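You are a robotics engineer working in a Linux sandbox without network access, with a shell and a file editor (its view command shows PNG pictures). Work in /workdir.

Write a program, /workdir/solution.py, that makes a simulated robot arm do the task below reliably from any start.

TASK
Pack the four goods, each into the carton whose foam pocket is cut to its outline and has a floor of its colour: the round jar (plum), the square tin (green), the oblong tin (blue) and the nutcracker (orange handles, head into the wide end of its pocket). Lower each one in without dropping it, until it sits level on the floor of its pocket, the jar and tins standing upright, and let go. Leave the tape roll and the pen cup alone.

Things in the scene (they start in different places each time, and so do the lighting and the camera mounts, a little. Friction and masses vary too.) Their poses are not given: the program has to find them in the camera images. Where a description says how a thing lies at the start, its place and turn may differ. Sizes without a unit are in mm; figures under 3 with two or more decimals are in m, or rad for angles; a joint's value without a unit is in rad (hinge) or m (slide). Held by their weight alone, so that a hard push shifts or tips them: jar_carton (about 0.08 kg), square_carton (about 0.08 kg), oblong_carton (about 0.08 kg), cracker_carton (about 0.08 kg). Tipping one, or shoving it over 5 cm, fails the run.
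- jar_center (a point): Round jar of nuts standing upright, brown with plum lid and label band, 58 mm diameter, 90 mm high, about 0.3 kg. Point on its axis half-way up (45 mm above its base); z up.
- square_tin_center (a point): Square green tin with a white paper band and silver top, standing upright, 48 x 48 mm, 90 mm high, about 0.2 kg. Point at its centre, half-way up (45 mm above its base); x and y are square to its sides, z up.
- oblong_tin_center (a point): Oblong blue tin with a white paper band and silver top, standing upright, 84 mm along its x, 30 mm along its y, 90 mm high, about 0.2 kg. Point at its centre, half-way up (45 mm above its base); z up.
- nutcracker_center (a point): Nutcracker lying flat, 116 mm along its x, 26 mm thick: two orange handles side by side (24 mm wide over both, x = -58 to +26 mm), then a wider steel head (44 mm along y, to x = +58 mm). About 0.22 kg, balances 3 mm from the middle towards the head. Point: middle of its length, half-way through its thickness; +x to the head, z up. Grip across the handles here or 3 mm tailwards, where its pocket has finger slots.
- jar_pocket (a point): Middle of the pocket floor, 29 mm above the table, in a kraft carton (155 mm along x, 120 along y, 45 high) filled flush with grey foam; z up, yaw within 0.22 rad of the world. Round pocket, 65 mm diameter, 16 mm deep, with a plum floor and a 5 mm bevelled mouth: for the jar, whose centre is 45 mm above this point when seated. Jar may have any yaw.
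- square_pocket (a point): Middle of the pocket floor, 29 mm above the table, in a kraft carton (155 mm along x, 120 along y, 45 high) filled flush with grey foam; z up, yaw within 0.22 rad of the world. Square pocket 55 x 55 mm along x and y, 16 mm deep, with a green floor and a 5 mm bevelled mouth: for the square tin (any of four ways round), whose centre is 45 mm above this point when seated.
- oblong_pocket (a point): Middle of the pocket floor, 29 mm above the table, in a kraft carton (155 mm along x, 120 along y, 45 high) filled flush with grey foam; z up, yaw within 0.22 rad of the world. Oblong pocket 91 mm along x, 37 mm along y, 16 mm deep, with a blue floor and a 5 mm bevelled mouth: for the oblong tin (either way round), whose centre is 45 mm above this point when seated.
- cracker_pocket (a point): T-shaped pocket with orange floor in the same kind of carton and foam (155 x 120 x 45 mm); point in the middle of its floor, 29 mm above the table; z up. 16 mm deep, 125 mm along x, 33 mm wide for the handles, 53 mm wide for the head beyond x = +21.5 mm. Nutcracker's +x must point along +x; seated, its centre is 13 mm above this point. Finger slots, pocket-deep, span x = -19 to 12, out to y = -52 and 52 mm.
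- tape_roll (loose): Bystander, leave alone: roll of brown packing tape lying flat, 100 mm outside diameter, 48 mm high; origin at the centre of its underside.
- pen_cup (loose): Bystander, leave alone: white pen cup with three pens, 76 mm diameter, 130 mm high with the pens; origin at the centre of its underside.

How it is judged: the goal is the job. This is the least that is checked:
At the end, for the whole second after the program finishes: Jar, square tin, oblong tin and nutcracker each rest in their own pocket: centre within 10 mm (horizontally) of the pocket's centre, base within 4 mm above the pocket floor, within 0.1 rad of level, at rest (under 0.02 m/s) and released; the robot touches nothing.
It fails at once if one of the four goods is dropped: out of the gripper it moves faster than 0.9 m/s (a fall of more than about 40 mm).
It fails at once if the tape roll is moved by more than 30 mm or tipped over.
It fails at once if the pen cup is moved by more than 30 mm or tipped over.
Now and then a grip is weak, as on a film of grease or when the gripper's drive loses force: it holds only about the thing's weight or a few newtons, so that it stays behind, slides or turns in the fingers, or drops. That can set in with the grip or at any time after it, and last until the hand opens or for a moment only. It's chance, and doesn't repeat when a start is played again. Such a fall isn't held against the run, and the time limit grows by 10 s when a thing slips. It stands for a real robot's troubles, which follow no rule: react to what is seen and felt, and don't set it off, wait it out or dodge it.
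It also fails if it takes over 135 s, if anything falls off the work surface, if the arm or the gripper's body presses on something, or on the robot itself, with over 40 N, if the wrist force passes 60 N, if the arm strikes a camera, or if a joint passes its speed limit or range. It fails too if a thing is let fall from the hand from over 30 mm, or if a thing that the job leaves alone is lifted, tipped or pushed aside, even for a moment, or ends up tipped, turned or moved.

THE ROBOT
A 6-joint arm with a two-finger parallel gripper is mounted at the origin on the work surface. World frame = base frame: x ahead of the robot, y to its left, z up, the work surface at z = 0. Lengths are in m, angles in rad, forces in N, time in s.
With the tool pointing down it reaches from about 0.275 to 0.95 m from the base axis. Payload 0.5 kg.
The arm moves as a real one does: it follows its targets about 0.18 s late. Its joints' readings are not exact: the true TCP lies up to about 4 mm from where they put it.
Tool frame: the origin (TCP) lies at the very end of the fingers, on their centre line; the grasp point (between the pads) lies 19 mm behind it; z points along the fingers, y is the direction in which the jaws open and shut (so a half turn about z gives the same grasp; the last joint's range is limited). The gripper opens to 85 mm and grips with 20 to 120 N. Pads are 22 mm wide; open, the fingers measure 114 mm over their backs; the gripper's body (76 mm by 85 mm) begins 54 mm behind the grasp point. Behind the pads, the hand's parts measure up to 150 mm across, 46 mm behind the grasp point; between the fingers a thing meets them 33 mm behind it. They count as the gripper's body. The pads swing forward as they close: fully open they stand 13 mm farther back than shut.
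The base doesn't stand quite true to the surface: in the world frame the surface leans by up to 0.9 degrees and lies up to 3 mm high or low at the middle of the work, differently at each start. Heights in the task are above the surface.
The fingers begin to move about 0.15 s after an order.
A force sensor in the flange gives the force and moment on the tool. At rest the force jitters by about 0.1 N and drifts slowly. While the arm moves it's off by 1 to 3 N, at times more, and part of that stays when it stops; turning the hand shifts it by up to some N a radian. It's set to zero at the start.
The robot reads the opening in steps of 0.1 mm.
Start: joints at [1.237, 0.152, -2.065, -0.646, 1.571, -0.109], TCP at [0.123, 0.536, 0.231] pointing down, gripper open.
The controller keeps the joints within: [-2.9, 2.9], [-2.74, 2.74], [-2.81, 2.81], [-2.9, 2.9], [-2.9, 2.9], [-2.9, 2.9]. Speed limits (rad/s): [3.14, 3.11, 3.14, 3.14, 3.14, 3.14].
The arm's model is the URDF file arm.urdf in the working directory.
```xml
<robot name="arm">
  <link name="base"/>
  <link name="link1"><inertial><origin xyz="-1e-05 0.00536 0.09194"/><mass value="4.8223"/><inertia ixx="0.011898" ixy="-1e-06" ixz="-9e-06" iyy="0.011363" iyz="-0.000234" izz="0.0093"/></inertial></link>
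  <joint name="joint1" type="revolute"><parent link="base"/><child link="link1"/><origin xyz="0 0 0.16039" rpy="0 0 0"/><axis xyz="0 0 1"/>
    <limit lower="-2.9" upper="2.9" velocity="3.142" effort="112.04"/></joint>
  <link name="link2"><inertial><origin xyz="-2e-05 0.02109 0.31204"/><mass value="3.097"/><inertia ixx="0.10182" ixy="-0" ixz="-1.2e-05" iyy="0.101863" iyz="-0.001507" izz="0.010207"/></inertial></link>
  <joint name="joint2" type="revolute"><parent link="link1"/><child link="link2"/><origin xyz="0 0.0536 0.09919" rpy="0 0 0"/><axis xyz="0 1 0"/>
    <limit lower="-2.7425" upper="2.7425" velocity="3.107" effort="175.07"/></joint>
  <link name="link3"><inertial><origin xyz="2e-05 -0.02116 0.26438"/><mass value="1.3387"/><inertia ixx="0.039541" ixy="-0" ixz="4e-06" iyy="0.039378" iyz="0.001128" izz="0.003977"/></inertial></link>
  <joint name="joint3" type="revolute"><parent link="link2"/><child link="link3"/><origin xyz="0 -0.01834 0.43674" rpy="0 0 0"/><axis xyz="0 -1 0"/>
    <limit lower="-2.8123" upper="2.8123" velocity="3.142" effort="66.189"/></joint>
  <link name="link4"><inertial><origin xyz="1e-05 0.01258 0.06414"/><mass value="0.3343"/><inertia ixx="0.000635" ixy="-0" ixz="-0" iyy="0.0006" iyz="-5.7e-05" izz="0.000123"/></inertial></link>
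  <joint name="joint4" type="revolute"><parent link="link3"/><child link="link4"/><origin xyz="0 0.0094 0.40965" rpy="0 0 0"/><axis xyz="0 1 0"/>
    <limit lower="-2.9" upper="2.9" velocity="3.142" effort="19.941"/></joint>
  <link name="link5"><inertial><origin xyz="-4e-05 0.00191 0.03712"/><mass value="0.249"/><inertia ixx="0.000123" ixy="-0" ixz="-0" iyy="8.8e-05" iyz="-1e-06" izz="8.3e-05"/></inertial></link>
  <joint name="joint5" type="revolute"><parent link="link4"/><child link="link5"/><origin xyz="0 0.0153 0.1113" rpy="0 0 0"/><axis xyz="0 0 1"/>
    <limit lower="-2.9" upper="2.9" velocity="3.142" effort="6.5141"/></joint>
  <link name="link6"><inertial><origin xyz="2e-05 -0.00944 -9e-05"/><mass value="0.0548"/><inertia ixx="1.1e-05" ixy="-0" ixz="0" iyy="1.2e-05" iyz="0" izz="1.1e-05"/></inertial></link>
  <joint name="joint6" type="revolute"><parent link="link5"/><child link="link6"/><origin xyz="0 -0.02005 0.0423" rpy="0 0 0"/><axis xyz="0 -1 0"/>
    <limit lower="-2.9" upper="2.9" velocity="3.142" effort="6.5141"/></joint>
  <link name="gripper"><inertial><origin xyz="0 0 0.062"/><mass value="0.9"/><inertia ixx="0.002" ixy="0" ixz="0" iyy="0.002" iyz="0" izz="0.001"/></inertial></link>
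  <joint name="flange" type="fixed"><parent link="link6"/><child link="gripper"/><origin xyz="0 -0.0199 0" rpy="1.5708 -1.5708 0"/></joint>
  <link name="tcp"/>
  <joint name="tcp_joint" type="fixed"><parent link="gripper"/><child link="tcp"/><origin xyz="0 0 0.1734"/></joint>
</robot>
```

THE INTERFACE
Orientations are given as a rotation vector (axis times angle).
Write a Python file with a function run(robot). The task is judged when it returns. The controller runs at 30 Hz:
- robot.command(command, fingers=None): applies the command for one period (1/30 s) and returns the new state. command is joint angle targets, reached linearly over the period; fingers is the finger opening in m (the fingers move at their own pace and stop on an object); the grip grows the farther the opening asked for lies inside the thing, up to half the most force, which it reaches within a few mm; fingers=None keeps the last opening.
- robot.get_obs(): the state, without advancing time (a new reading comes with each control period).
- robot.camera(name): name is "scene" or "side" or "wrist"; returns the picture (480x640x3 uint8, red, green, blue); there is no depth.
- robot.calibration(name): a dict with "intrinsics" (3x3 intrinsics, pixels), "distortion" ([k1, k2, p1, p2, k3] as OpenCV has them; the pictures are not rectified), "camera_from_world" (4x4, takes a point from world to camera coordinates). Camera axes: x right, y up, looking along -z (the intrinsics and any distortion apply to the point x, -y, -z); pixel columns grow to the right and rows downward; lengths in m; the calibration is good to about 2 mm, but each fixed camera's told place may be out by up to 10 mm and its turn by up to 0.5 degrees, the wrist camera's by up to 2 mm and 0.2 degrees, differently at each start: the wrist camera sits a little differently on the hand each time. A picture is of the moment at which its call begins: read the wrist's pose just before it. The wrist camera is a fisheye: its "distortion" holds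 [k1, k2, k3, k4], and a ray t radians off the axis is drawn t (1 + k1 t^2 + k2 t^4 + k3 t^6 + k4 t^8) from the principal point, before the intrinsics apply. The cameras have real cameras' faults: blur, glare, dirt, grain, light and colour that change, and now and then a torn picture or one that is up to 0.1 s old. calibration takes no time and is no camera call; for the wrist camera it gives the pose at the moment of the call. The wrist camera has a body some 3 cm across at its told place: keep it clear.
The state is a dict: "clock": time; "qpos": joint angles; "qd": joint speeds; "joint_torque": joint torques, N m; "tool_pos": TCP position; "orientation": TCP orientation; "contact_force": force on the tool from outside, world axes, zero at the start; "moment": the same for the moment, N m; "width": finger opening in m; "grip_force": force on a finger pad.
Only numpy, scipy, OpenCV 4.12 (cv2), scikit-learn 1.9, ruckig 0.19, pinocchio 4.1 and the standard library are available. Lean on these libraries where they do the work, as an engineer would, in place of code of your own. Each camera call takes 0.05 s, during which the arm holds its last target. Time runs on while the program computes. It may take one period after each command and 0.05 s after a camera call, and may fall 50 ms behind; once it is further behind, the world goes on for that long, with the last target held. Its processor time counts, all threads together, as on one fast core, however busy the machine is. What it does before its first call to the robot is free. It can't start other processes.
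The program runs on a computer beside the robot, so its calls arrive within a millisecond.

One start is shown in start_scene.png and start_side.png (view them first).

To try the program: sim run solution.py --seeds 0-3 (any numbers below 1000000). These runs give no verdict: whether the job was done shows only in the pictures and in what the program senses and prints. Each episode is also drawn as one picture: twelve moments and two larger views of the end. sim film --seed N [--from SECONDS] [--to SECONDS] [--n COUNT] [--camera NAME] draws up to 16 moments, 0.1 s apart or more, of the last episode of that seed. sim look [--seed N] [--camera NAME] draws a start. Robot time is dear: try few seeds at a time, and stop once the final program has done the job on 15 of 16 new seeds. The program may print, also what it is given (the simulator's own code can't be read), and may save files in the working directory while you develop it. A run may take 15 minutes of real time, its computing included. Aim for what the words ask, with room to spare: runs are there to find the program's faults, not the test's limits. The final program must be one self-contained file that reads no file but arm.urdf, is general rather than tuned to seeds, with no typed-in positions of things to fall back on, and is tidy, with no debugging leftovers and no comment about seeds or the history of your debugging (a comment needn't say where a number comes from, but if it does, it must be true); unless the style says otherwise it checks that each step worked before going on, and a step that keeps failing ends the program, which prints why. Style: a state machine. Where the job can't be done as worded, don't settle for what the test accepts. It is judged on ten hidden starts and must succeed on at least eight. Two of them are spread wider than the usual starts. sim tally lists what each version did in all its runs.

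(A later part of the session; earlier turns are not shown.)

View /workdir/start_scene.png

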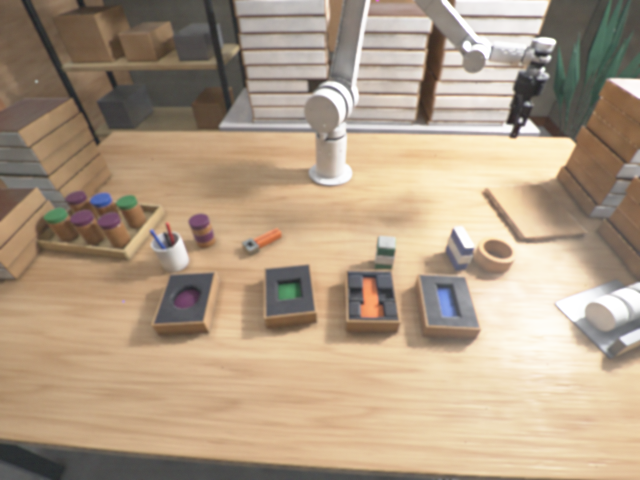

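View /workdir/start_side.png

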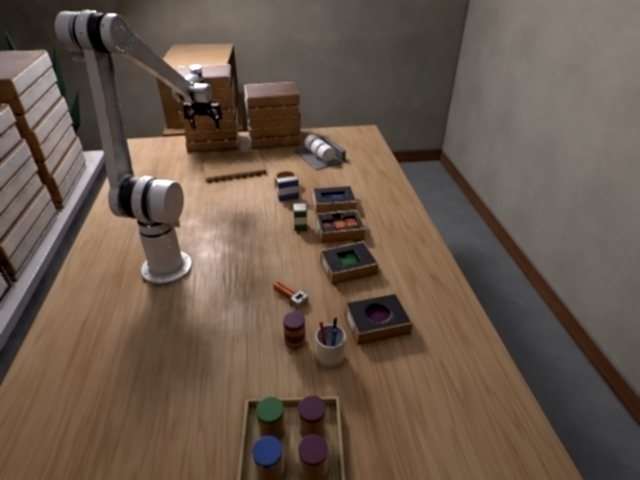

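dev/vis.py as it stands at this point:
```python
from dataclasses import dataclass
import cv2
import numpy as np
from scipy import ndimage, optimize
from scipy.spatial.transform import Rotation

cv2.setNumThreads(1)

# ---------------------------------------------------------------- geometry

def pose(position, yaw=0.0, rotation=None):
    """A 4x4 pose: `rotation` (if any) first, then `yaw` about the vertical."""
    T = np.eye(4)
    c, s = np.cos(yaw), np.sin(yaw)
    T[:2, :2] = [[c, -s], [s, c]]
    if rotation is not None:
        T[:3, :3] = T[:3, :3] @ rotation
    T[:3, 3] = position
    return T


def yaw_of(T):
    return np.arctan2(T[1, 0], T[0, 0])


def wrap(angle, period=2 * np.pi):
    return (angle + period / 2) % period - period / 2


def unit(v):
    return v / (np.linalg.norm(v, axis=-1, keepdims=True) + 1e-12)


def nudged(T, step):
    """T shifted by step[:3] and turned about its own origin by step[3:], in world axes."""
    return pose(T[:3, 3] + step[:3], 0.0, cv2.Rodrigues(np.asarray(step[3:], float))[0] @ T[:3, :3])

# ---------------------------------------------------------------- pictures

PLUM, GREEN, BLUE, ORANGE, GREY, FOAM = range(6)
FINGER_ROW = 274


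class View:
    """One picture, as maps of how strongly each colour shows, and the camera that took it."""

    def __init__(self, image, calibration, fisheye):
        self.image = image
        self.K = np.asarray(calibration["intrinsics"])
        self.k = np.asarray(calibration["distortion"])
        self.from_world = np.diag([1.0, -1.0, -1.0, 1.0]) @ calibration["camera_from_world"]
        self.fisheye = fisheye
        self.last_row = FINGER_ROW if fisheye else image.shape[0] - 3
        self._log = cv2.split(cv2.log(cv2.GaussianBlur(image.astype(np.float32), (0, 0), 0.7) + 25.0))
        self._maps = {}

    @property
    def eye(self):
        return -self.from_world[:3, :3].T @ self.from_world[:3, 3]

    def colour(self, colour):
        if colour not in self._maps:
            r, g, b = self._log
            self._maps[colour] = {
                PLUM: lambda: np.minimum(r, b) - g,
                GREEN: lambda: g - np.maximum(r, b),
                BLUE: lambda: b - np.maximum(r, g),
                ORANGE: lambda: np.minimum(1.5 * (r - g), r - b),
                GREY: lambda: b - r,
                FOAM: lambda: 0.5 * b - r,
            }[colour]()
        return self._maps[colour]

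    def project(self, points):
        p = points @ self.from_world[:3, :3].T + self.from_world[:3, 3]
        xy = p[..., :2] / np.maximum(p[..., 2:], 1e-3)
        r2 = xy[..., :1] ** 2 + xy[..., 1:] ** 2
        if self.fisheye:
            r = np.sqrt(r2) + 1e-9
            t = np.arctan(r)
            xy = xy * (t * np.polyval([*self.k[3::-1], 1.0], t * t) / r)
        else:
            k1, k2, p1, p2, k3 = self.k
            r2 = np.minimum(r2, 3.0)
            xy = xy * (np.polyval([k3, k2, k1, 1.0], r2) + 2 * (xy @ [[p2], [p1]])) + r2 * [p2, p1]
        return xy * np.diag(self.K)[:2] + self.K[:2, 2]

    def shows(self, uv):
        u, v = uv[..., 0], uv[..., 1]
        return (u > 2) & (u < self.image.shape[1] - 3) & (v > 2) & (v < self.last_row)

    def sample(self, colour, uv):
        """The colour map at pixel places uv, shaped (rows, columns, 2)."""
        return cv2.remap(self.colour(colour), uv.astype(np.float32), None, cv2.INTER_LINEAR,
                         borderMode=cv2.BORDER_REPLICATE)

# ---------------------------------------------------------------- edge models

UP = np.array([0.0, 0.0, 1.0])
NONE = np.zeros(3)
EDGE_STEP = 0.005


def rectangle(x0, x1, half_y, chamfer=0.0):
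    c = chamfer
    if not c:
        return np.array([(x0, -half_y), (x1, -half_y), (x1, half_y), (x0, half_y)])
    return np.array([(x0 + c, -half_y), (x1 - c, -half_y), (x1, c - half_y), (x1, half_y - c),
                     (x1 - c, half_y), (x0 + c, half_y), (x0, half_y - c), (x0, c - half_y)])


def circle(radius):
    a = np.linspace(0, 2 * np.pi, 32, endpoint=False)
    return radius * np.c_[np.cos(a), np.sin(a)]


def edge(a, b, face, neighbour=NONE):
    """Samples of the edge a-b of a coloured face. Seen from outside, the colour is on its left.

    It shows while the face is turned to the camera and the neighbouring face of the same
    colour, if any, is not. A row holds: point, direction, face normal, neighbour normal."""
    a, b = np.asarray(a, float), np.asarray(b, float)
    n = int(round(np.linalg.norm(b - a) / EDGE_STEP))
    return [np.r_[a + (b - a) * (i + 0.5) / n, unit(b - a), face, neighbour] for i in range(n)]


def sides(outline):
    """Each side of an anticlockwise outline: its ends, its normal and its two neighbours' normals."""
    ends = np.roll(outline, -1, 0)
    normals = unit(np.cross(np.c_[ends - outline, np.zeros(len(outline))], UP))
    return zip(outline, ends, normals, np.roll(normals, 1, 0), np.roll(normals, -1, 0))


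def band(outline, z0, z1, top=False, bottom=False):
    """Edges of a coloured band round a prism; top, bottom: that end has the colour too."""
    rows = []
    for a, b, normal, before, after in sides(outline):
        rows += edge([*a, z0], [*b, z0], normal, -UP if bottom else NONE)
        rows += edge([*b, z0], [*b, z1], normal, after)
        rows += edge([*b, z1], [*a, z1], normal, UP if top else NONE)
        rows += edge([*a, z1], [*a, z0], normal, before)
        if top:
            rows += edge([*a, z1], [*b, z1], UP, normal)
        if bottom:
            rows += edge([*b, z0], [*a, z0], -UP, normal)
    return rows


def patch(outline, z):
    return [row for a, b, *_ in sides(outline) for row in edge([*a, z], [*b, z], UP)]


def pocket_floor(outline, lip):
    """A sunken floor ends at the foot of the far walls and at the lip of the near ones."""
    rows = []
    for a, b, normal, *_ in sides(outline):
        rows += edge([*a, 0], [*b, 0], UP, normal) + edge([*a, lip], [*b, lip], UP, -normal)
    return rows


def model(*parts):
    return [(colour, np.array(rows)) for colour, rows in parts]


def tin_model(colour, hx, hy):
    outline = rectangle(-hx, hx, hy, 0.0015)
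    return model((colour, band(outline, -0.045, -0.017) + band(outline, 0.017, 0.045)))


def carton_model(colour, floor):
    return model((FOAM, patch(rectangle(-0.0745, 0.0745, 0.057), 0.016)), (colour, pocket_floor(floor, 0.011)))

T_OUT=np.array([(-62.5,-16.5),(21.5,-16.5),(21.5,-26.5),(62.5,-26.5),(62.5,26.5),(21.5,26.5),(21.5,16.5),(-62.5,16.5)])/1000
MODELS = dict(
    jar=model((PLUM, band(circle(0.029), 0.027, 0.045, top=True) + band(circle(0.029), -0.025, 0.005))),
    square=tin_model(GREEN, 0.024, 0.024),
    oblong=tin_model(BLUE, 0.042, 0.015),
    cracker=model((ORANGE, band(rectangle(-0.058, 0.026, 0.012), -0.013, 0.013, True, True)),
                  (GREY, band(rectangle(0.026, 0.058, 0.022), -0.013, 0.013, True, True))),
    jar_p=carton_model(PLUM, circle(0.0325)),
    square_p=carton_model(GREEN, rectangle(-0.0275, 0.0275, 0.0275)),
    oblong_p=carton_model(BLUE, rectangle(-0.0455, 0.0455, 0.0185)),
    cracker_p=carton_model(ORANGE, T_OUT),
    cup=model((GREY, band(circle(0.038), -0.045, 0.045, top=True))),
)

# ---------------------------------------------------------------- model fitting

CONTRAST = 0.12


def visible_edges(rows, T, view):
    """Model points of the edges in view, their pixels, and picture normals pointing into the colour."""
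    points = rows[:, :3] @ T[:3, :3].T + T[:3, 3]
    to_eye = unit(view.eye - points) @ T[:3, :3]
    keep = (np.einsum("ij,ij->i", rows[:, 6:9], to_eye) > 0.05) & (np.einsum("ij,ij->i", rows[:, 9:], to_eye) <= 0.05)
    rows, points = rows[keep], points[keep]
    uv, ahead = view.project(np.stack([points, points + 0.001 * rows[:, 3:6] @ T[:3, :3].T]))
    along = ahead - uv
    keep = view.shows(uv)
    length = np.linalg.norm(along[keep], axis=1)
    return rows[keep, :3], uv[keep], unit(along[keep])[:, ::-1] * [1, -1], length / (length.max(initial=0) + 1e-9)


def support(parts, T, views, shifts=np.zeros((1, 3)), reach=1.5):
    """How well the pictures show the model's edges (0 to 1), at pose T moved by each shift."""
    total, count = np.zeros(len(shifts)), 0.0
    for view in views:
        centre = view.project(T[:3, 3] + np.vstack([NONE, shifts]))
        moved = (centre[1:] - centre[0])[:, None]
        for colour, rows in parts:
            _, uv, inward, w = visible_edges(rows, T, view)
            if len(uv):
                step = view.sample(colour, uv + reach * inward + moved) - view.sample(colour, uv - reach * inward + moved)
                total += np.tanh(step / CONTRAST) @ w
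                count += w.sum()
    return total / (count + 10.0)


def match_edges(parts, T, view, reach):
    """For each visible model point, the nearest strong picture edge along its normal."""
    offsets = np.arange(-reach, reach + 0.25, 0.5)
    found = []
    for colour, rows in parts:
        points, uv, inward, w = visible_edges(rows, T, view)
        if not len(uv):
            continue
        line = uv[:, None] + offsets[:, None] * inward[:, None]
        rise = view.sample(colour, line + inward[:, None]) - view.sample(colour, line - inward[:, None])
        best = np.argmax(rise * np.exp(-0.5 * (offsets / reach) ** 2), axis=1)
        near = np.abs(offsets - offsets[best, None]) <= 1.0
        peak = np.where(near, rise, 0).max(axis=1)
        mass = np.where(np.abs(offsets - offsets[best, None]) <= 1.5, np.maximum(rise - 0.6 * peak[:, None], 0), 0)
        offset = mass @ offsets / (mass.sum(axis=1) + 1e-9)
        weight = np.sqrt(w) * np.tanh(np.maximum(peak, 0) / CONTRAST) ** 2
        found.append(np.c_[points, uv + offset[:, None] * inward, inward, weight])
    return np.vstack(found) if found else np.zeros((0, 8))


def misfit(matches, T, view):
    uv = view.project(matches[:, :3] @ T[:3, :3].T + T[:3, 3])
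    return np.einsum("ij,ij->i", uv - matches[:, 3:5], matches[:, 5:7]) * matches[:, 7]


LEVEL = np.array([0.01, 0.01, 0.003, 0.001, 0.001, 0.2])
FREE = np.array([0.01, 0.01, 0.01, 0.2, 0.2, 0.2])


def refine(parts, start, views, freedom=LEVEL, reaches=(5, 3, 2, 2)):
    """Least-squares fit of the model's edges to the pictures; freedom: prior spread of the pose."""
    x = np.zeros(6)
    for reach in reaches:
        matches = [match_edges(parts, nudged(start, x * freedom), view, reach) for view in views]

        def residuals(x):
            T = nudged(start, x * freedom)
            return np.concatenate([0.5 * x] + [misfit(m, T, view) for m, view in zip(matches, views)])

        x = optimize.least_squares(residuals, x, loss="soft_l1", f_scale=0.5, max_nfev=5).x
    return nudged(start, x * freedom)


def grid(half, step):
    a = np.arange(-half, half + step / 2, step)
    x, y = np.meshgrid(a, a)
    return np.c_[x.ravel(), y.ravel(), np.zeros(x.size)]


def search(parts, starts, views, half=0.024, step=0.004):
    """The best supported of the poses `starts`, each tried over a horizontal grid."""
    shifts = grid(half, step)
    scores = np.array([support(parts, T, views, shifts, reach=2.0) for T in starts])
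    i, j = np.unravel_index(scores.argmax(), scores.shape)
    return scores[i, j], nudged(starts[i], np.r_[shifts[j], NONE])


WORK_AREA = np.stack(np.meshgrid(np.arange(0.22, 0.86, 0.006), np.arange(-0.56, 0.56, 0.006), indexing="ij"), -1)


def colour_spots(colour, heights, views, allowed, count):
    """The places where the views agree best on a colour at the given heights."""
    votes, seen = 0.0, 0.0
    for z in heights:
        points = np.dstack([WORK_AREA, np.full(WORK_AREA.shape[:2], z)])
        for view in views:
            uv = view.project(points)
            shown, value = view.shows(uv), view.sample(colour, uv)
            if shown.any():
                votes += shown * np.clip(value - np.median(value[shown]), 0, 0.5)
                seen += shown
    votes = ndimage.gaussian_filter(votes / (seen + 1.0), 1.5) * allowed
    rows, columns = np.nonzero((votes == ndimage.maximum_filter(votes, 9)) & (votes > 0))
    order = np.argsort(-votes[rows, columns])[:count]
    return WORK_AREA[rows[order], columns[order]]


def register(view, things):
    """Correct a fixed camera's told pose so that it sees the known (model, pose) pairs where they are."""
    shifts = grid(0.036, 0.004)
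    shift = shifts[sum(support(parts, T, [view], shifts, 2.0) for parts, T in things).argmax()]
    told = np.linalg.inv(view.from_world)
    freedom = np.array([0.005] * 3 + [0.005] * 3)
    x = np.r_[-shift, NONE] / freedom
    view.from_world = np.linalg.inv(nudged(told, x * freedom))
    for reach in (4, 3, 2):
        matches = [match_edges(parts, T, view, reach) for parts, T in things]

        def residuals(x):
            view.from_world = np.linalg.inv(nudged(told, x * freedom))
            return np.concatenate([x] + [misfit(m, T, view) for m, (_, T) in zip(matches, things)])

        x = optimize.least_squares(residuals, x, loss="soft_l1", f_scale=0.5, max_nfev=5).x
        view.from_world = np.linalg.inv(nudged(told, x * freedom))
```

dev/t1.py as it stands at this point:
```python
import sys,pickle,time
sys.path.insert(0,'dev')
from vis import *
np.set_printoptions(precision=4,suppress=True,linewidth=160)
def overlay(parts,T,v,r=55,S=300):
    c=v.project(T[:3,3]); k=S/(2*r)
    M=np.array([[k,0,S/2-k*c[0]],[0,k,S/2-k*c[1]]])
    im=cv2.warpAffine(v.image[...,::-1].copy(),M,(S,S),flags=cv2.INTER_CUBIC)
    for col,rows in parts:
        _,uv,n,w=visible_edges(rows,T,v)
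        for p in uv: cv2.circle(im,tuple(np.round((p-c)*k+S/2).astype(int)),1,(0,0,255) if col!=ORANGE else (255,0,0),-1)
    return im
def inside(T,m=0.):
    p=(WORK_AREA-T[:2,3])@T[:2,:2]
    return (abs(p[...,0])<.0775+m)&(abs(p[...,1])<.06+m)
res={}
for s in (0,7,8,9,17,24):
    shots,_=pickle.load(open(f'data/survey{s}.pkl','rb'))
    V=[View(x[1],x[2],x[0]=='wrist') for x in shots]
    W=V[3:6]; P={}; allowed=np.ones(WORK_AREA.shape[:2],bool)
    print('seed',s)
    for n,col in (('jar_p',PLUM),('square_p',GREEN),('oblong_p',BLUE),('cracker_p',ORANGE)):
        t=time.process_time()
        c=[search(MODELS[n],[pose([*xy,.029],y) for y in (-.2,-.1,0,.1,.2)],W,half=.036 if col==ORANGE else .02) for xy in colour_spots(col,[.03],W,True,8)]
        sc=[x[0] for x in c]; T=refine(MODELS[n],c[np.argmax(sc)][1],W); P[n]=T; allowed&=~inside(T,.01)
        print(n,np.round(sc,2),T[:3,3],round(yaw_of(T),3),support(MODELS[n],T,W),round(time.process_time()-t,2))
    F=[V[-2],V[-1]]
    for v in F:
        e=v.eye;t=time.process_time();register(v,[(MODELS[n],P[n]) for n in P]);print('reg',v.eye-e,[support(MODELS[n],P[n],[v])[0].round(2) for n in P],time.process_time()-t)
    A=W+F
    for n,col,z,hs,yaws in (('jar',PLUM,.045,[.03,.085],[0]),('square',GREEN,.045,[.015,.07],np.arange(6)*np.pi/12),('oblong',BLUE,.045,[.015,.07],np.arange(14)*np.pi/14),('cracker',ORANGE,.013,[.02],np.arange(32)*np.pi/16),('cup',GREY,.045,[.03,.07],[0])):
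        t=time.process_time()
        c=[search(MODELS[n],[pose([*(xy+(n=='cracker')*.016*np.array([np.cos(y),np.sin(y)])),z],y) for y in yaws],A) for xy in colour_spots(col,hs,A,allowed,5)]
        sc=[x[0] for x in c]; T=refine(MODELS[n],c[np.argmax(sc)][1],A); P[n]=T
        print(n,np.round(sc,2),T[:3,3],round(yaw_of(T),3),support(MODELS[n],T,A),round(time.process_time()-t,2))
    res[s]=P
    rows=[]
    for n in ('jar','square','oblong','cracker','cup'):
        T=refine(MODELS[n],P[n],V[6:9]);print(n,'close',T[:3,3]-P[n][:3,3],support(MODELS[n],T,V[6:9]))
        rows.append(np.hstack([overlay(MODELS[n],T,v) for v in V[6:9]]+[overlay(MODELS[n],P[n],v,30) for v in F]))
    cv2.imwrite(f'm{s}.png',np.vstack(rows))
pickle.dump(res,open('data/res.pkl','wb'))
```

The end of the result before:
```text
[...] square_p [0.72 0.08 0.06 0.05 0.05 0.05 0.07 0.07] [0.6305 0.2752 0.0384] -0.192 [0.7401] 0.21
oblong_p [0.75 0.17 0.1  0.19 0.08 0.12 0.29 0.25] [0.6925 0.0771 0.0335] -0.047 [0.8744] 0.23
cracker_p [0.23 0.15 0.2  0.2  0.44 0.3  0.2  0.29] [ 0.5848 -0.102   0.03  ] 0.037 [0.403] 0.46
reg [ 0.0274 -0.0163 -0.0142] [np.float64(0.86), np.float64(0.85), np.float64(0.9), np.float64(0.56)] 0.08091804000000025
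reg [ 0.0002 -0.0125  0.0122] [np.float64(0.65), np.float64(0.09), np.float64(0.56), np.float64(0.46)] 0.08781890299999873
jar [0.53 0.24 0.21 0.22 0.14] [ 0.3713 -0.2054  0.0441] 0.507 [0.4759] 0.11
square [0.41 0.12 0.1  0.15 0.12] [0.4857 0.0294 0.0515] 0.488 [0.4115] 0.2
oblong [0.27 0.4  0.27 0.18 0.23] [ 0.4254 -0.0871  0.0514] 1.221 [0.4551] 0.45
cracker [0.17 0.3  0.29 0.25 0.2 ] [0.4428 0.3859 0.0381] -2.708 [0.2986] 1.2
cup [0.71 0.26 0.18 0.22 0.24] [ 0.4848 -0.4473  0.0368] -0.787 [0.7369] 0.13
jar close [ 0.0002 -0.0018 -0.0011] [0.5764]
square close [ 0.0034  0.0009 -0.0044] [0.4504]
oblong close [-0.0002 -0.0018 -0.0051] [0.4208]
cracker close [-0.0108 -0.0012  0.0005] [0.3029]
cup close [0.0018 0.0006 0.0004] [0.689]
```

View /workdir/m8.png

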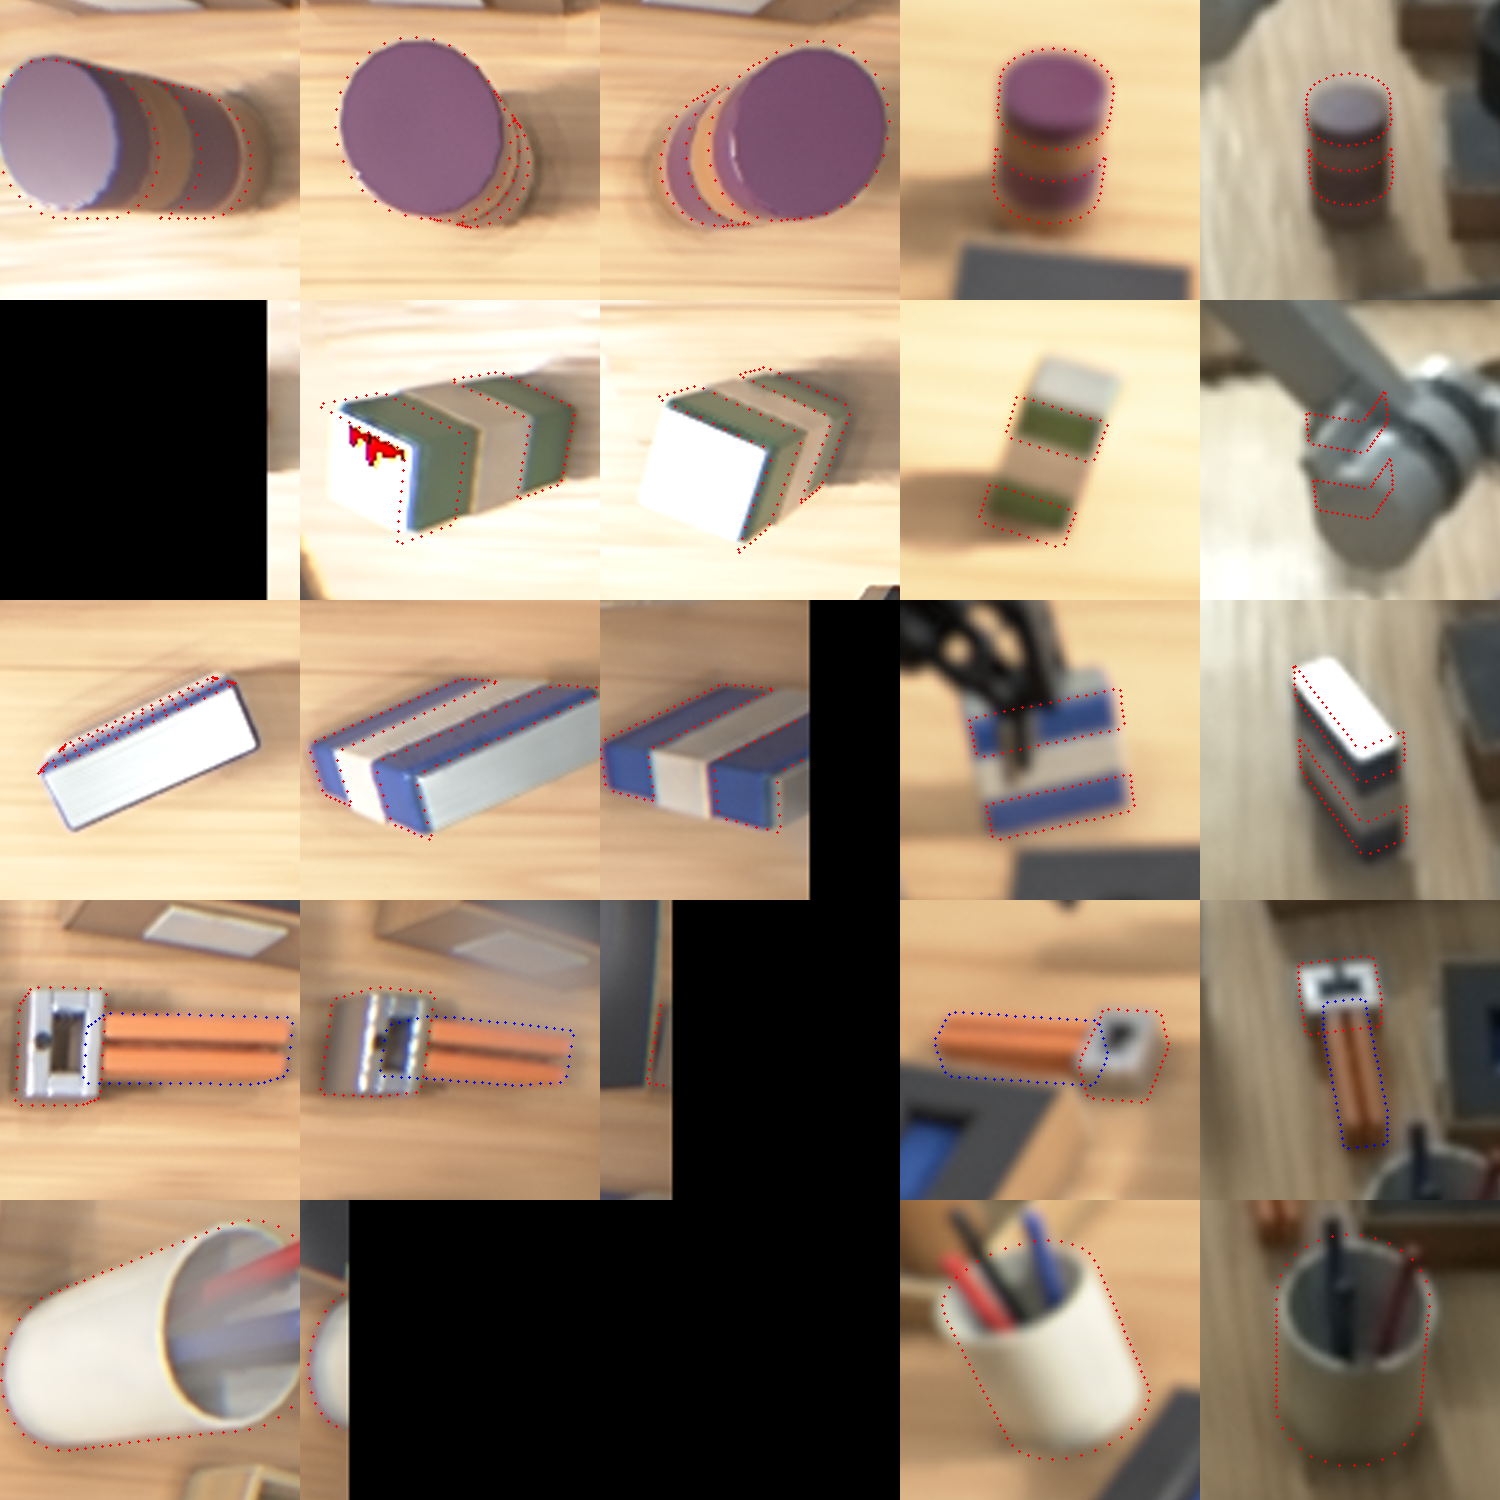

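```bash
cd /workdir; python - <<'E'
s=open('dev/vis.py').read()
s=s.replace("GREEN: lambda: g - np.maximum(r, b),","GREEN: lambda: g - np.maximum(r, b) - 0.15 * r,")
s=s.replace("BLUE: lambda: b - np.maximum(r, g),","BLUE: lambda: b - np.maximum(r, g) - 0.1 * r,")
s=s.replace("PLUM: lambda: np.minimum(r, b) - g,","PLUM: lambda: np.minimum(r, b) - g - 0.1 * g,")
s=s.replace("np.minimum(1.5 * (r - g), r - b)","r - np.maximum(0.6 * g + 0.4 * b, b)")
s=s.replace('''        self._log = cv2.split(cv2.log(cv2.GaussianBlur(image.astype(np.float32), (0, 0), 0.7) + 25.0))
''','''        self.rgb = cv2.GaussianBlur(image.astype(np.float32), (0, 0), 0.7)
        self._log = cv2.split(cv2.log(self.rgb + 25.0))
''')
s=s.replace('''    def sample(self, colour, uv):
        """The colour map at pixel places uv, shaped (rows, columns, 2)."""
        return cv2.remap(self.colour(colour), uv.astype(np.float32), None, cv2.INTER_LINEAR,
                         borderMode=cv2.BORDER_REPLICATE)
''','''
def sample(picture, uv):
    """The picture at pixel places uv, shaped (rows, columns, 2)."""
    return cv2.remap(picture, uv.astype(np.float32), None, cv2.INTER_LINEAR, borderMode=cv2.BORDER_REPLICATE)


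def rise(picture, uv, half_step):
    return sample(picture, uv + half_step) - sample(picture, uv - half_step)
''')
s=s.replace("step = view.sample(colour, uv + reach * inward + moved) - view.sample(colour, uv - reach * inward + moved)","step = rise(view.colour(colour), uv + moved, reach * inward)")
s=s.replace("view.sample(colour, uv)","sample(view.colour(colour), uv)")
a=s.index("        rise = view.sample(colour, line");b=s.index("        found.append")
s=s[:a]+'''        right_way = np.tanh(np.maximum(rise(view.colour(colour), line, 1.5 * inward[:, None]), 0) / CONTRAST)
        strength = np.linalg.norm(rise(view.rgb, line, 0.75 * inward[:, None]), axis=2) * right_way
        best = np.argmax(strength * np.exp(-0.5 * (offsets / reach) ** 2), axis=1)
        strength *= np.abs(offsets - offsets[best, None]) <= 1.5
        peak = strength.max(axis=1)
        mass = np.maximum(strength - 0.6 * peak[:, None], 0)
        offset = mass @ offsets / (mass.sum(axis=1) + 1e-9)
        weight = np.sqrt(w) * np.tanh(peak / 25.0) ** 2
'''+s[b:]
open('dev/vis.py','w').write(s)
E
cat > dev/t2.py <<'E'
import sys,pickle,time
sys.path.insert(0,'dev')
from vis import *
np.set_printoptions(precision=2,suppress=True,linewidth=160)
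res=pickle.load(open('data/res.pkl','rb'))
VV={s:[View(x[1],x[2],x[0]=='wrist') for x in pickle.load(open(f'data/survey{s}.pkl','rb'))[0]] for s in (7,8,9,17)}
def tin(col,hx,hy):
    return lambda p:model((col,band(rectangle(-hx+p[3],hx-p[3],hy-p[3],.0015),-.045,p[0])+band(rectangle(-hx+p[3],hx-p[3],hy-p[3],.0015),p[1],p[2])))
def cart(col,fl):
    return lambda p:model((FOAM,patch(rectangle(-p[0],p[0],p[1]),.016)),(col,pocket_floor(fl*(1+p[5]/.03)+p[3:5],p[2])))
M=dict(jar=(lambda p:model((PLUM,band(circle(p[3]),p[0],.045,top=True)+band(circle(p[4]),p[1],p[2]))),[27,-25,5,29,29]),
 square=(tin(GREEN,.024,.024),[-17,17,45,0]),oblong=(tin(BLUE,.042,.015),[-17,17,45,0]),
 cracker=(lambda p:model((ORANGE,[r for r in band(rectangle(p[3],.026,p[0]),p[1],p[2],True,True) if r[0]<.02]),(GREY,band(rectangle(p[4],.058,p[5]),-.013,.013,True,True))),[12,-13,13,-58,26,22]),
 jar_p=(cart(PLUM,circle(.0325)),[74.5,57,11,0,0,0]),square_p=(cart(GREEN,rectangle(-.0275,.0275,.0275)),[74.5,57,11,0,0,0]),
 oblong_p=(cart(BLUE,rectangle(-.0455,.0455,.0185)),[74.5,57,11,0,0,0]),cracker_p=(cart(ORANGE,T_OUT),[74.5,57,11,0,0,0]))
for n,(f,p0) in M.items():
  for s,V in VV.items():
    p=np.array(p0,float)/1000; T=res[s][n]
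    vs=[v for v in V[3:12] if v.shows(v.project(T[:3,3])+[0,25]) and np.linalg.norm(v.eye[:2]-T[:2,3])<.3]
    def ev(p,T):
        m=f(p);num=den=0
        for v in vs:
            k=match_edges(m,T,v,2.5); r=misfit(k,T,v)/(k[:,7]+1e-6); num+=(k[:,7]*np.exp(-r*r/2)).sum();den+=k[:,7].sum()
        return num/den
    for it in range(3):
        T=refine(f(p),T,vs)
        for i in range(len(p)):
            ds=np.arange(-3,3.1,.5)/1000; p[i]+=ds[np.argmax([ev(p+np.eye(len(p))[i]*d,T) for d in ds])]
    print(n,s,len(vs),p*1000,round(ev(p,T),2),T[2,3].round(4))
E
export OMP_NUM_THREADS=1 OPENBLAS_NUM_THREADS=1;  python dev/t1.py | grep -v -e close -e reg; python dev/t2.py
```

```text
seed 0
jar_p [0.65 0.09 0.08 0.1  0.07 0.17 0.39 0.21] [0.5576 0.2053 0.0331] -0.224 [0.6176] 0.18
square_p [0.56 0.09 0.07 0.18 0.21 0.3  0.37 0.07] [0.6099 0.3715 0.0322] 0.094 [0.5065] 0.18
oblong_p [0.87 0.04 0.16 0.1  0.1  0.09 0.22 0.2 ] [ 0.6046 -0.3536  0.0267] -0.224 [0.8792] 0.18
cracker_p [0.36 0.53 0.16 0.14 0.14 0.07 0.15 0.22] [ 0.6873 -0.1455  0.0297] -0.147 [0.7201] 0.34
jar [0.65 0.24 0.18 0.15 0.13] [ 0.4096 -0.1605  0.0484] 0.915 [0.6197] 0.1
square [0.17 0.14 0.29 0.11 0.17] [0.416  0.3241 0.0553] 1.286 [0.2934] 0.18
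oblong [0.41 0.27 0.18 0.19 0.17] [ 0.459  -0.3229  0.0456] 1.209 [0.6072] 0.34
cracker [0.21 0.22 0.22 0.21 0.17] [ 0.4222 -0.13    0.0235] 1.711 [0.175] 0.84
cup [0.24 0.61 0.17 0.14 0.22] [ 0.5314 -0.4677  0.0393] 0.433 [0.6111] 0.08
seed 7
jar_p [0.94 0.13 0.12 0.12 0.16 0.17 0.28 0.37] [ 0.5971 -0.1122  0.0312] -0.129 [0.9577] 0.21
square_p [0.79 0.07 0.13 0.31 0.18 0.18 0.34 0.26] [0.6334 0.1306 0.0344] 0.134 [0.9138] 0.22
oblong_p [0.7  0.32 0.21 0.34 0.51 0.21 0.22 0.28] [0.585  0.2984 0.0375] -0.106 [0.8649] 0.23
cracker_p [0.79 0.16 0.13 0.18 0.29 0.19 0.29 0.24] [ 0.5203 -0.2846  0.0294] 0.018 [0.934] 0.39
jar [0.47 0.21 0.22 0.1  0.11] [0.4155 0.1893 0.0531] -1.303 [0.5211] 0.12
square [0.54 0.52 0.14 0.12 0.17] [ 0.4479 -0.1201  0.0477] 1.504 [0.6563] 0.2
oblong [0.56 0.2  0.15 0.11 0.13] [0.3547 0.3954 0.0544] 1.301 [0.6055] 0.4
cracker [0.63 0.13 0.27 0.2  0.2 ] [ 0.3625 -0.2322  0.0122] 1.592 [0.54] 0.9
cup [0.78 0.25 0.3  0.16 0.2 ] [ 0.432  -0.4363  0.0413] 1.211 [0.7216] 0.08
seed 8
jar_p [0.94 0.12 0.24 0.33 0.51 0.42 0.34 0.29] [ 0.5235 -0.1287  0.0307] 0.118 [0.9261] 0.14
square_p [0.92 0.27 0.34 0.35 0.23 0.31 0.18 0.39] [0.6081 0.0833 0.0298] -0.07 [0.9162] 0.15
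oblong_p [0.93 0.14 0.2  0.18 0.29 0.24 0.3  0.24] [ 0.6078 -0.3442  0.0306] -0.113 [0.9138] 0.16
cracker_p [0.7  0.16 0.81 0.16 0.23 0.14 0.27 0.26] [0.5979 0.3147 0.0315] -0.05 [0.8356] 0.32
jar [0.61 0.3  0.23 0.13 0.16] [0.4643 0.0726 0.0486] 1.363 [0.5999] 0.08
square [0.41 0.13 0.14 0.14 0.18] [0.3504 0.352  0.0505] 1.131 [0.426] 0.14
oblong [0.67 0.19 0.09 0.22 0.18] [ 0.3766 -0.1959  0.0515] 1.995 [0.7372] 0.32
cracker [0.73 0.24 0.18 0.22 0.18] [ 0.4849 -0.3167  0.0136] 1.576 [0.6727] 0.73
cup [0.45 0.71 0.16 0.13 0.16] [ 0.5074 -0.477   0.0469] 1.343 [0.6138] 0.11
seed 9
jar_p [0.66 0.21 0.22 0.23 0.31 0.32 0.46 0.28] [0.5462 0.3693 0.0297] 0.109 [0.6904] 0.19
square_p [0.76 0.24 0.32 0.34 0.25 0.3  0.15 0.23] [0.6239 0.157  0.0278] 0.173 [0.7573] 0.2
oblong_p [0.9  0.27 0.26 0.25 0.22 0.28 0.2  0.17] [ 0.6284 -0.3052  0.0298] -0.201 [0.9025] 0.2
cracker_p [0.61 0.17 0.13 0.1  0.05 0.24 0.15 0.13] [ 0.6079 -0.0655  0.0287] 0.116 [0.897] 0.35
jar [0.65 0.24 0.27 0.13 0.11] [ 0.3692 -0.2138  0.049 ] 1.362 [0.6522] 0.11
square [0.53 0.12 0.11 0.21 0.21] [0.4139 0.1585 0.0497] 1.307 [0.5649] 0.18
oblong [0.52 0.55 0.24 0.16 0.23] [ 0.4575 -0.0736  0.0494] 1.678 [0.5621] 0.31
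cracker [0.55 0.21 0.1  0.15 0.18] [0.3453 0.3708 0.0171] -1.963 [0.5231] 0.89
cup [0.42 0.79 0.3  0.08 0.04] [ 0.5027 -0.4389  0.0472] -0.016 [0.6884] 0.11
seed 17
jar_p [0.91 0.31 0.41 0.21 0.31 0.31 0.17 0.26] [ 0.5374 -0.3752  0.0295] -0.067 [0.9088] 0.19
square_p [0.94 0.27 0.34 0.15 0.16 0.26 0.36 0.12] [ 0.5606 -0.1748  0.0314] 0.038 [0.9378] 0.2
oblong_p [0.75 0.1  0.26 0.23 0.15 0.13 0.22 0.34] [0.6793 0.2258 0.0354] 0.032 [0.8814] 0.21
cracker_p [0.49 0.74 0.09 0.14 0.13 0.11 0.29 0.19] [0.4923 0.0208 0.0337] -0.213 [0.9046] 0.37
jar [0.64 0.38 0.23 0.25 0.13] [ 0.3977 -0.2434  0.0469] -0.084 [0.6019] 0.11
square [0.56 0.15 0.16 0.24 0.13] [ 0.4024 -0.1545  0.0487] 0.454 [0.5755] 0.19
oblong [0.66 0.23 0.19 0.19 0.14] [0.4162 0.1773 0.0517] 0.414 [0.6925] 0.38
cracker [0.42 0.29 0.18 0.2  0.17] [0.5061 0.2824 0.0121] -2.269 [0.3846] 0.91
cup [0.36 0.36 0.67 0.17 0.15] [ 0.3756 -0.3638  0.0379] 0.487 [0.6014] 0.11
seed 24
jar_p [0.94 0.17 0.12 0.23 0.22 0.23 0.28 0.18] [ 0.5503 -0.2663  0.0272] -0.007 [0.9176] 0.19
square_p [0.66 0.26 0.32 0.27 0.12 0.32 0.08 0.24] [0.6303 0.2753 0.0373] -0.186 [0.7344] 0.2
oblong_p [0.69 0.17 0.08 0.22 0.13 0.28 0.06 0.24] [0.6922 0.0772 0.0331] -0.047 [0.857] 0.21
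cracker_p [0.22 0.15 0.46 0.32 0.19 0.2  0.19 0.28] [ 0.5847 -0.102   0.0296] 0.038 [0.4401] 0.39
jar [0.59 0.28 0.13 0.14 0.13] [ 0.3716 -0.2064  0.0425] 1.661 [0.5396] 0.11
square [0.18 0.12 0.19 0.54 0.2 ] [0.4863 0.0286 0.0489] 0.478 [0.5572] 0.17
oblong [0.31 0.23 0.48 0.19 0.21] [ 0.4251 -0.0878  0.048 ] 1.209 [0.5403] 0.35
cracker [0.16 0.28 0.26 0.23 0.2 ] [0.4439 0.3884 0.0281] -2.62 [0.2526] 0.95
cup [0.73 0.27 0.18 0.21 0.24] [ 0.4851 -0.4454  0.0386] -0.483 [0.7315] 0.11
jar 7 4 [ 27.5 -19.    9.5  28.   29. ] 0.86 0.0509
jar 8 5 [ 28.5 -18.    9.   28.   29.5] 0.69 0.0456
jar 9 3 [ 28.5 -18.5   8.5  28.   29. ] 0.81 0.0465
jar 17 4 [ 29. -16.  11.  28.  30.] 0.78 0.0431
square 7 4 [-22.5  14.   48.    0. ] 0.78 0.0489
square 8 1 [-21.  11.  48.   0.] 0.92 0.0366
square 9 4 [-19.   12.5  46.5   0. ] 0.77 0.0507
square 17 4 [-19.   13.   48.5   0. ] 0.76 0.0497
oblong 7 1 [-18.5  12.   47.    0. ] 0.92 0.0445
oblong 8 4 [-18.  13.  47.   0.] 0.85 0.0497
oblong 9 5 [-17.5  14.   53.    0.5] 0.75 0.0478
oblong 17 4 [-17.5  11.5  46.    0.5] 0.82 0.0492
cracker 7 4 [ 12.  -14.5  13.  -57.   28.   19.5] 0.71 0.0095
cracker 8 2 [ 11.5  -4.5  13.  -58.   26.   20. ] 0.78 0.0116
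cracker 9 1 [ 12.   -8.   12.  -51.   28.   19.5] 0.6 -0.045
cracker 17 4 [  8.5 -21.    6.  -53.5  27.   21.5] 0.63 0.0164
jar_p 7 6 [74.5 57.  12.   0.   0.   0. ] 0.86 0.0295
jar_p 8 4 [74.5 56.5 13.5  0.   0.   0. ] 0.85 0.0289
jar_p 9 3 [74.5 57.  11.   0.   0.   0. ] 0.9 0.026
jar_p 17 3 [74. 57. 12.  0.  0.  0.] 0.95 0.027
square_p 7 4 [74.5 57.  12.   0.   0.   0. ] 0.88 0.0323
square_p 8 7 [74.  56.5  8.5  0.5  0.  -0.5] 0.78 0.0287
square_p 9 6 [74.  56.5 12.   1.   0.   0. ] 0.89 0.0265
square_p 17 6 [74.5 57.  11.5  0.5  0.   0. ] 0.81 0.0291
oblong_p 7 5 [74.5 57.  12.5  0.5 -0.5 -0.5] 0.8 0.0355
oblong_p 8 3 [74.  57.  11.5 -0.5  0.  -0.5] 0.94 0.0285
oblong_p 9 3 [74.5 57.  13.   0.   0.   0. ] 0.94 0.0275
oblong_p 17 4 [74. 57. 12. -2.  0.  0.] 0.83 0.0342
cracker_p 7 3 [73.5 56.5 12.5  0.  -1.   0. ] 0.89 0.0285
cracker_p 8 3 [74.  57.   9.5  0.5 -0.5  0. ] 0.8 0.0274
cracker_p 9 7 [73.5 56.5 13.  -1.  -0.5  0.5] 0.81 0.0277
cracker_p 17 6 [73.5 56.  11.5  0.  -0.5  0. ] 0.77 0.0331
```

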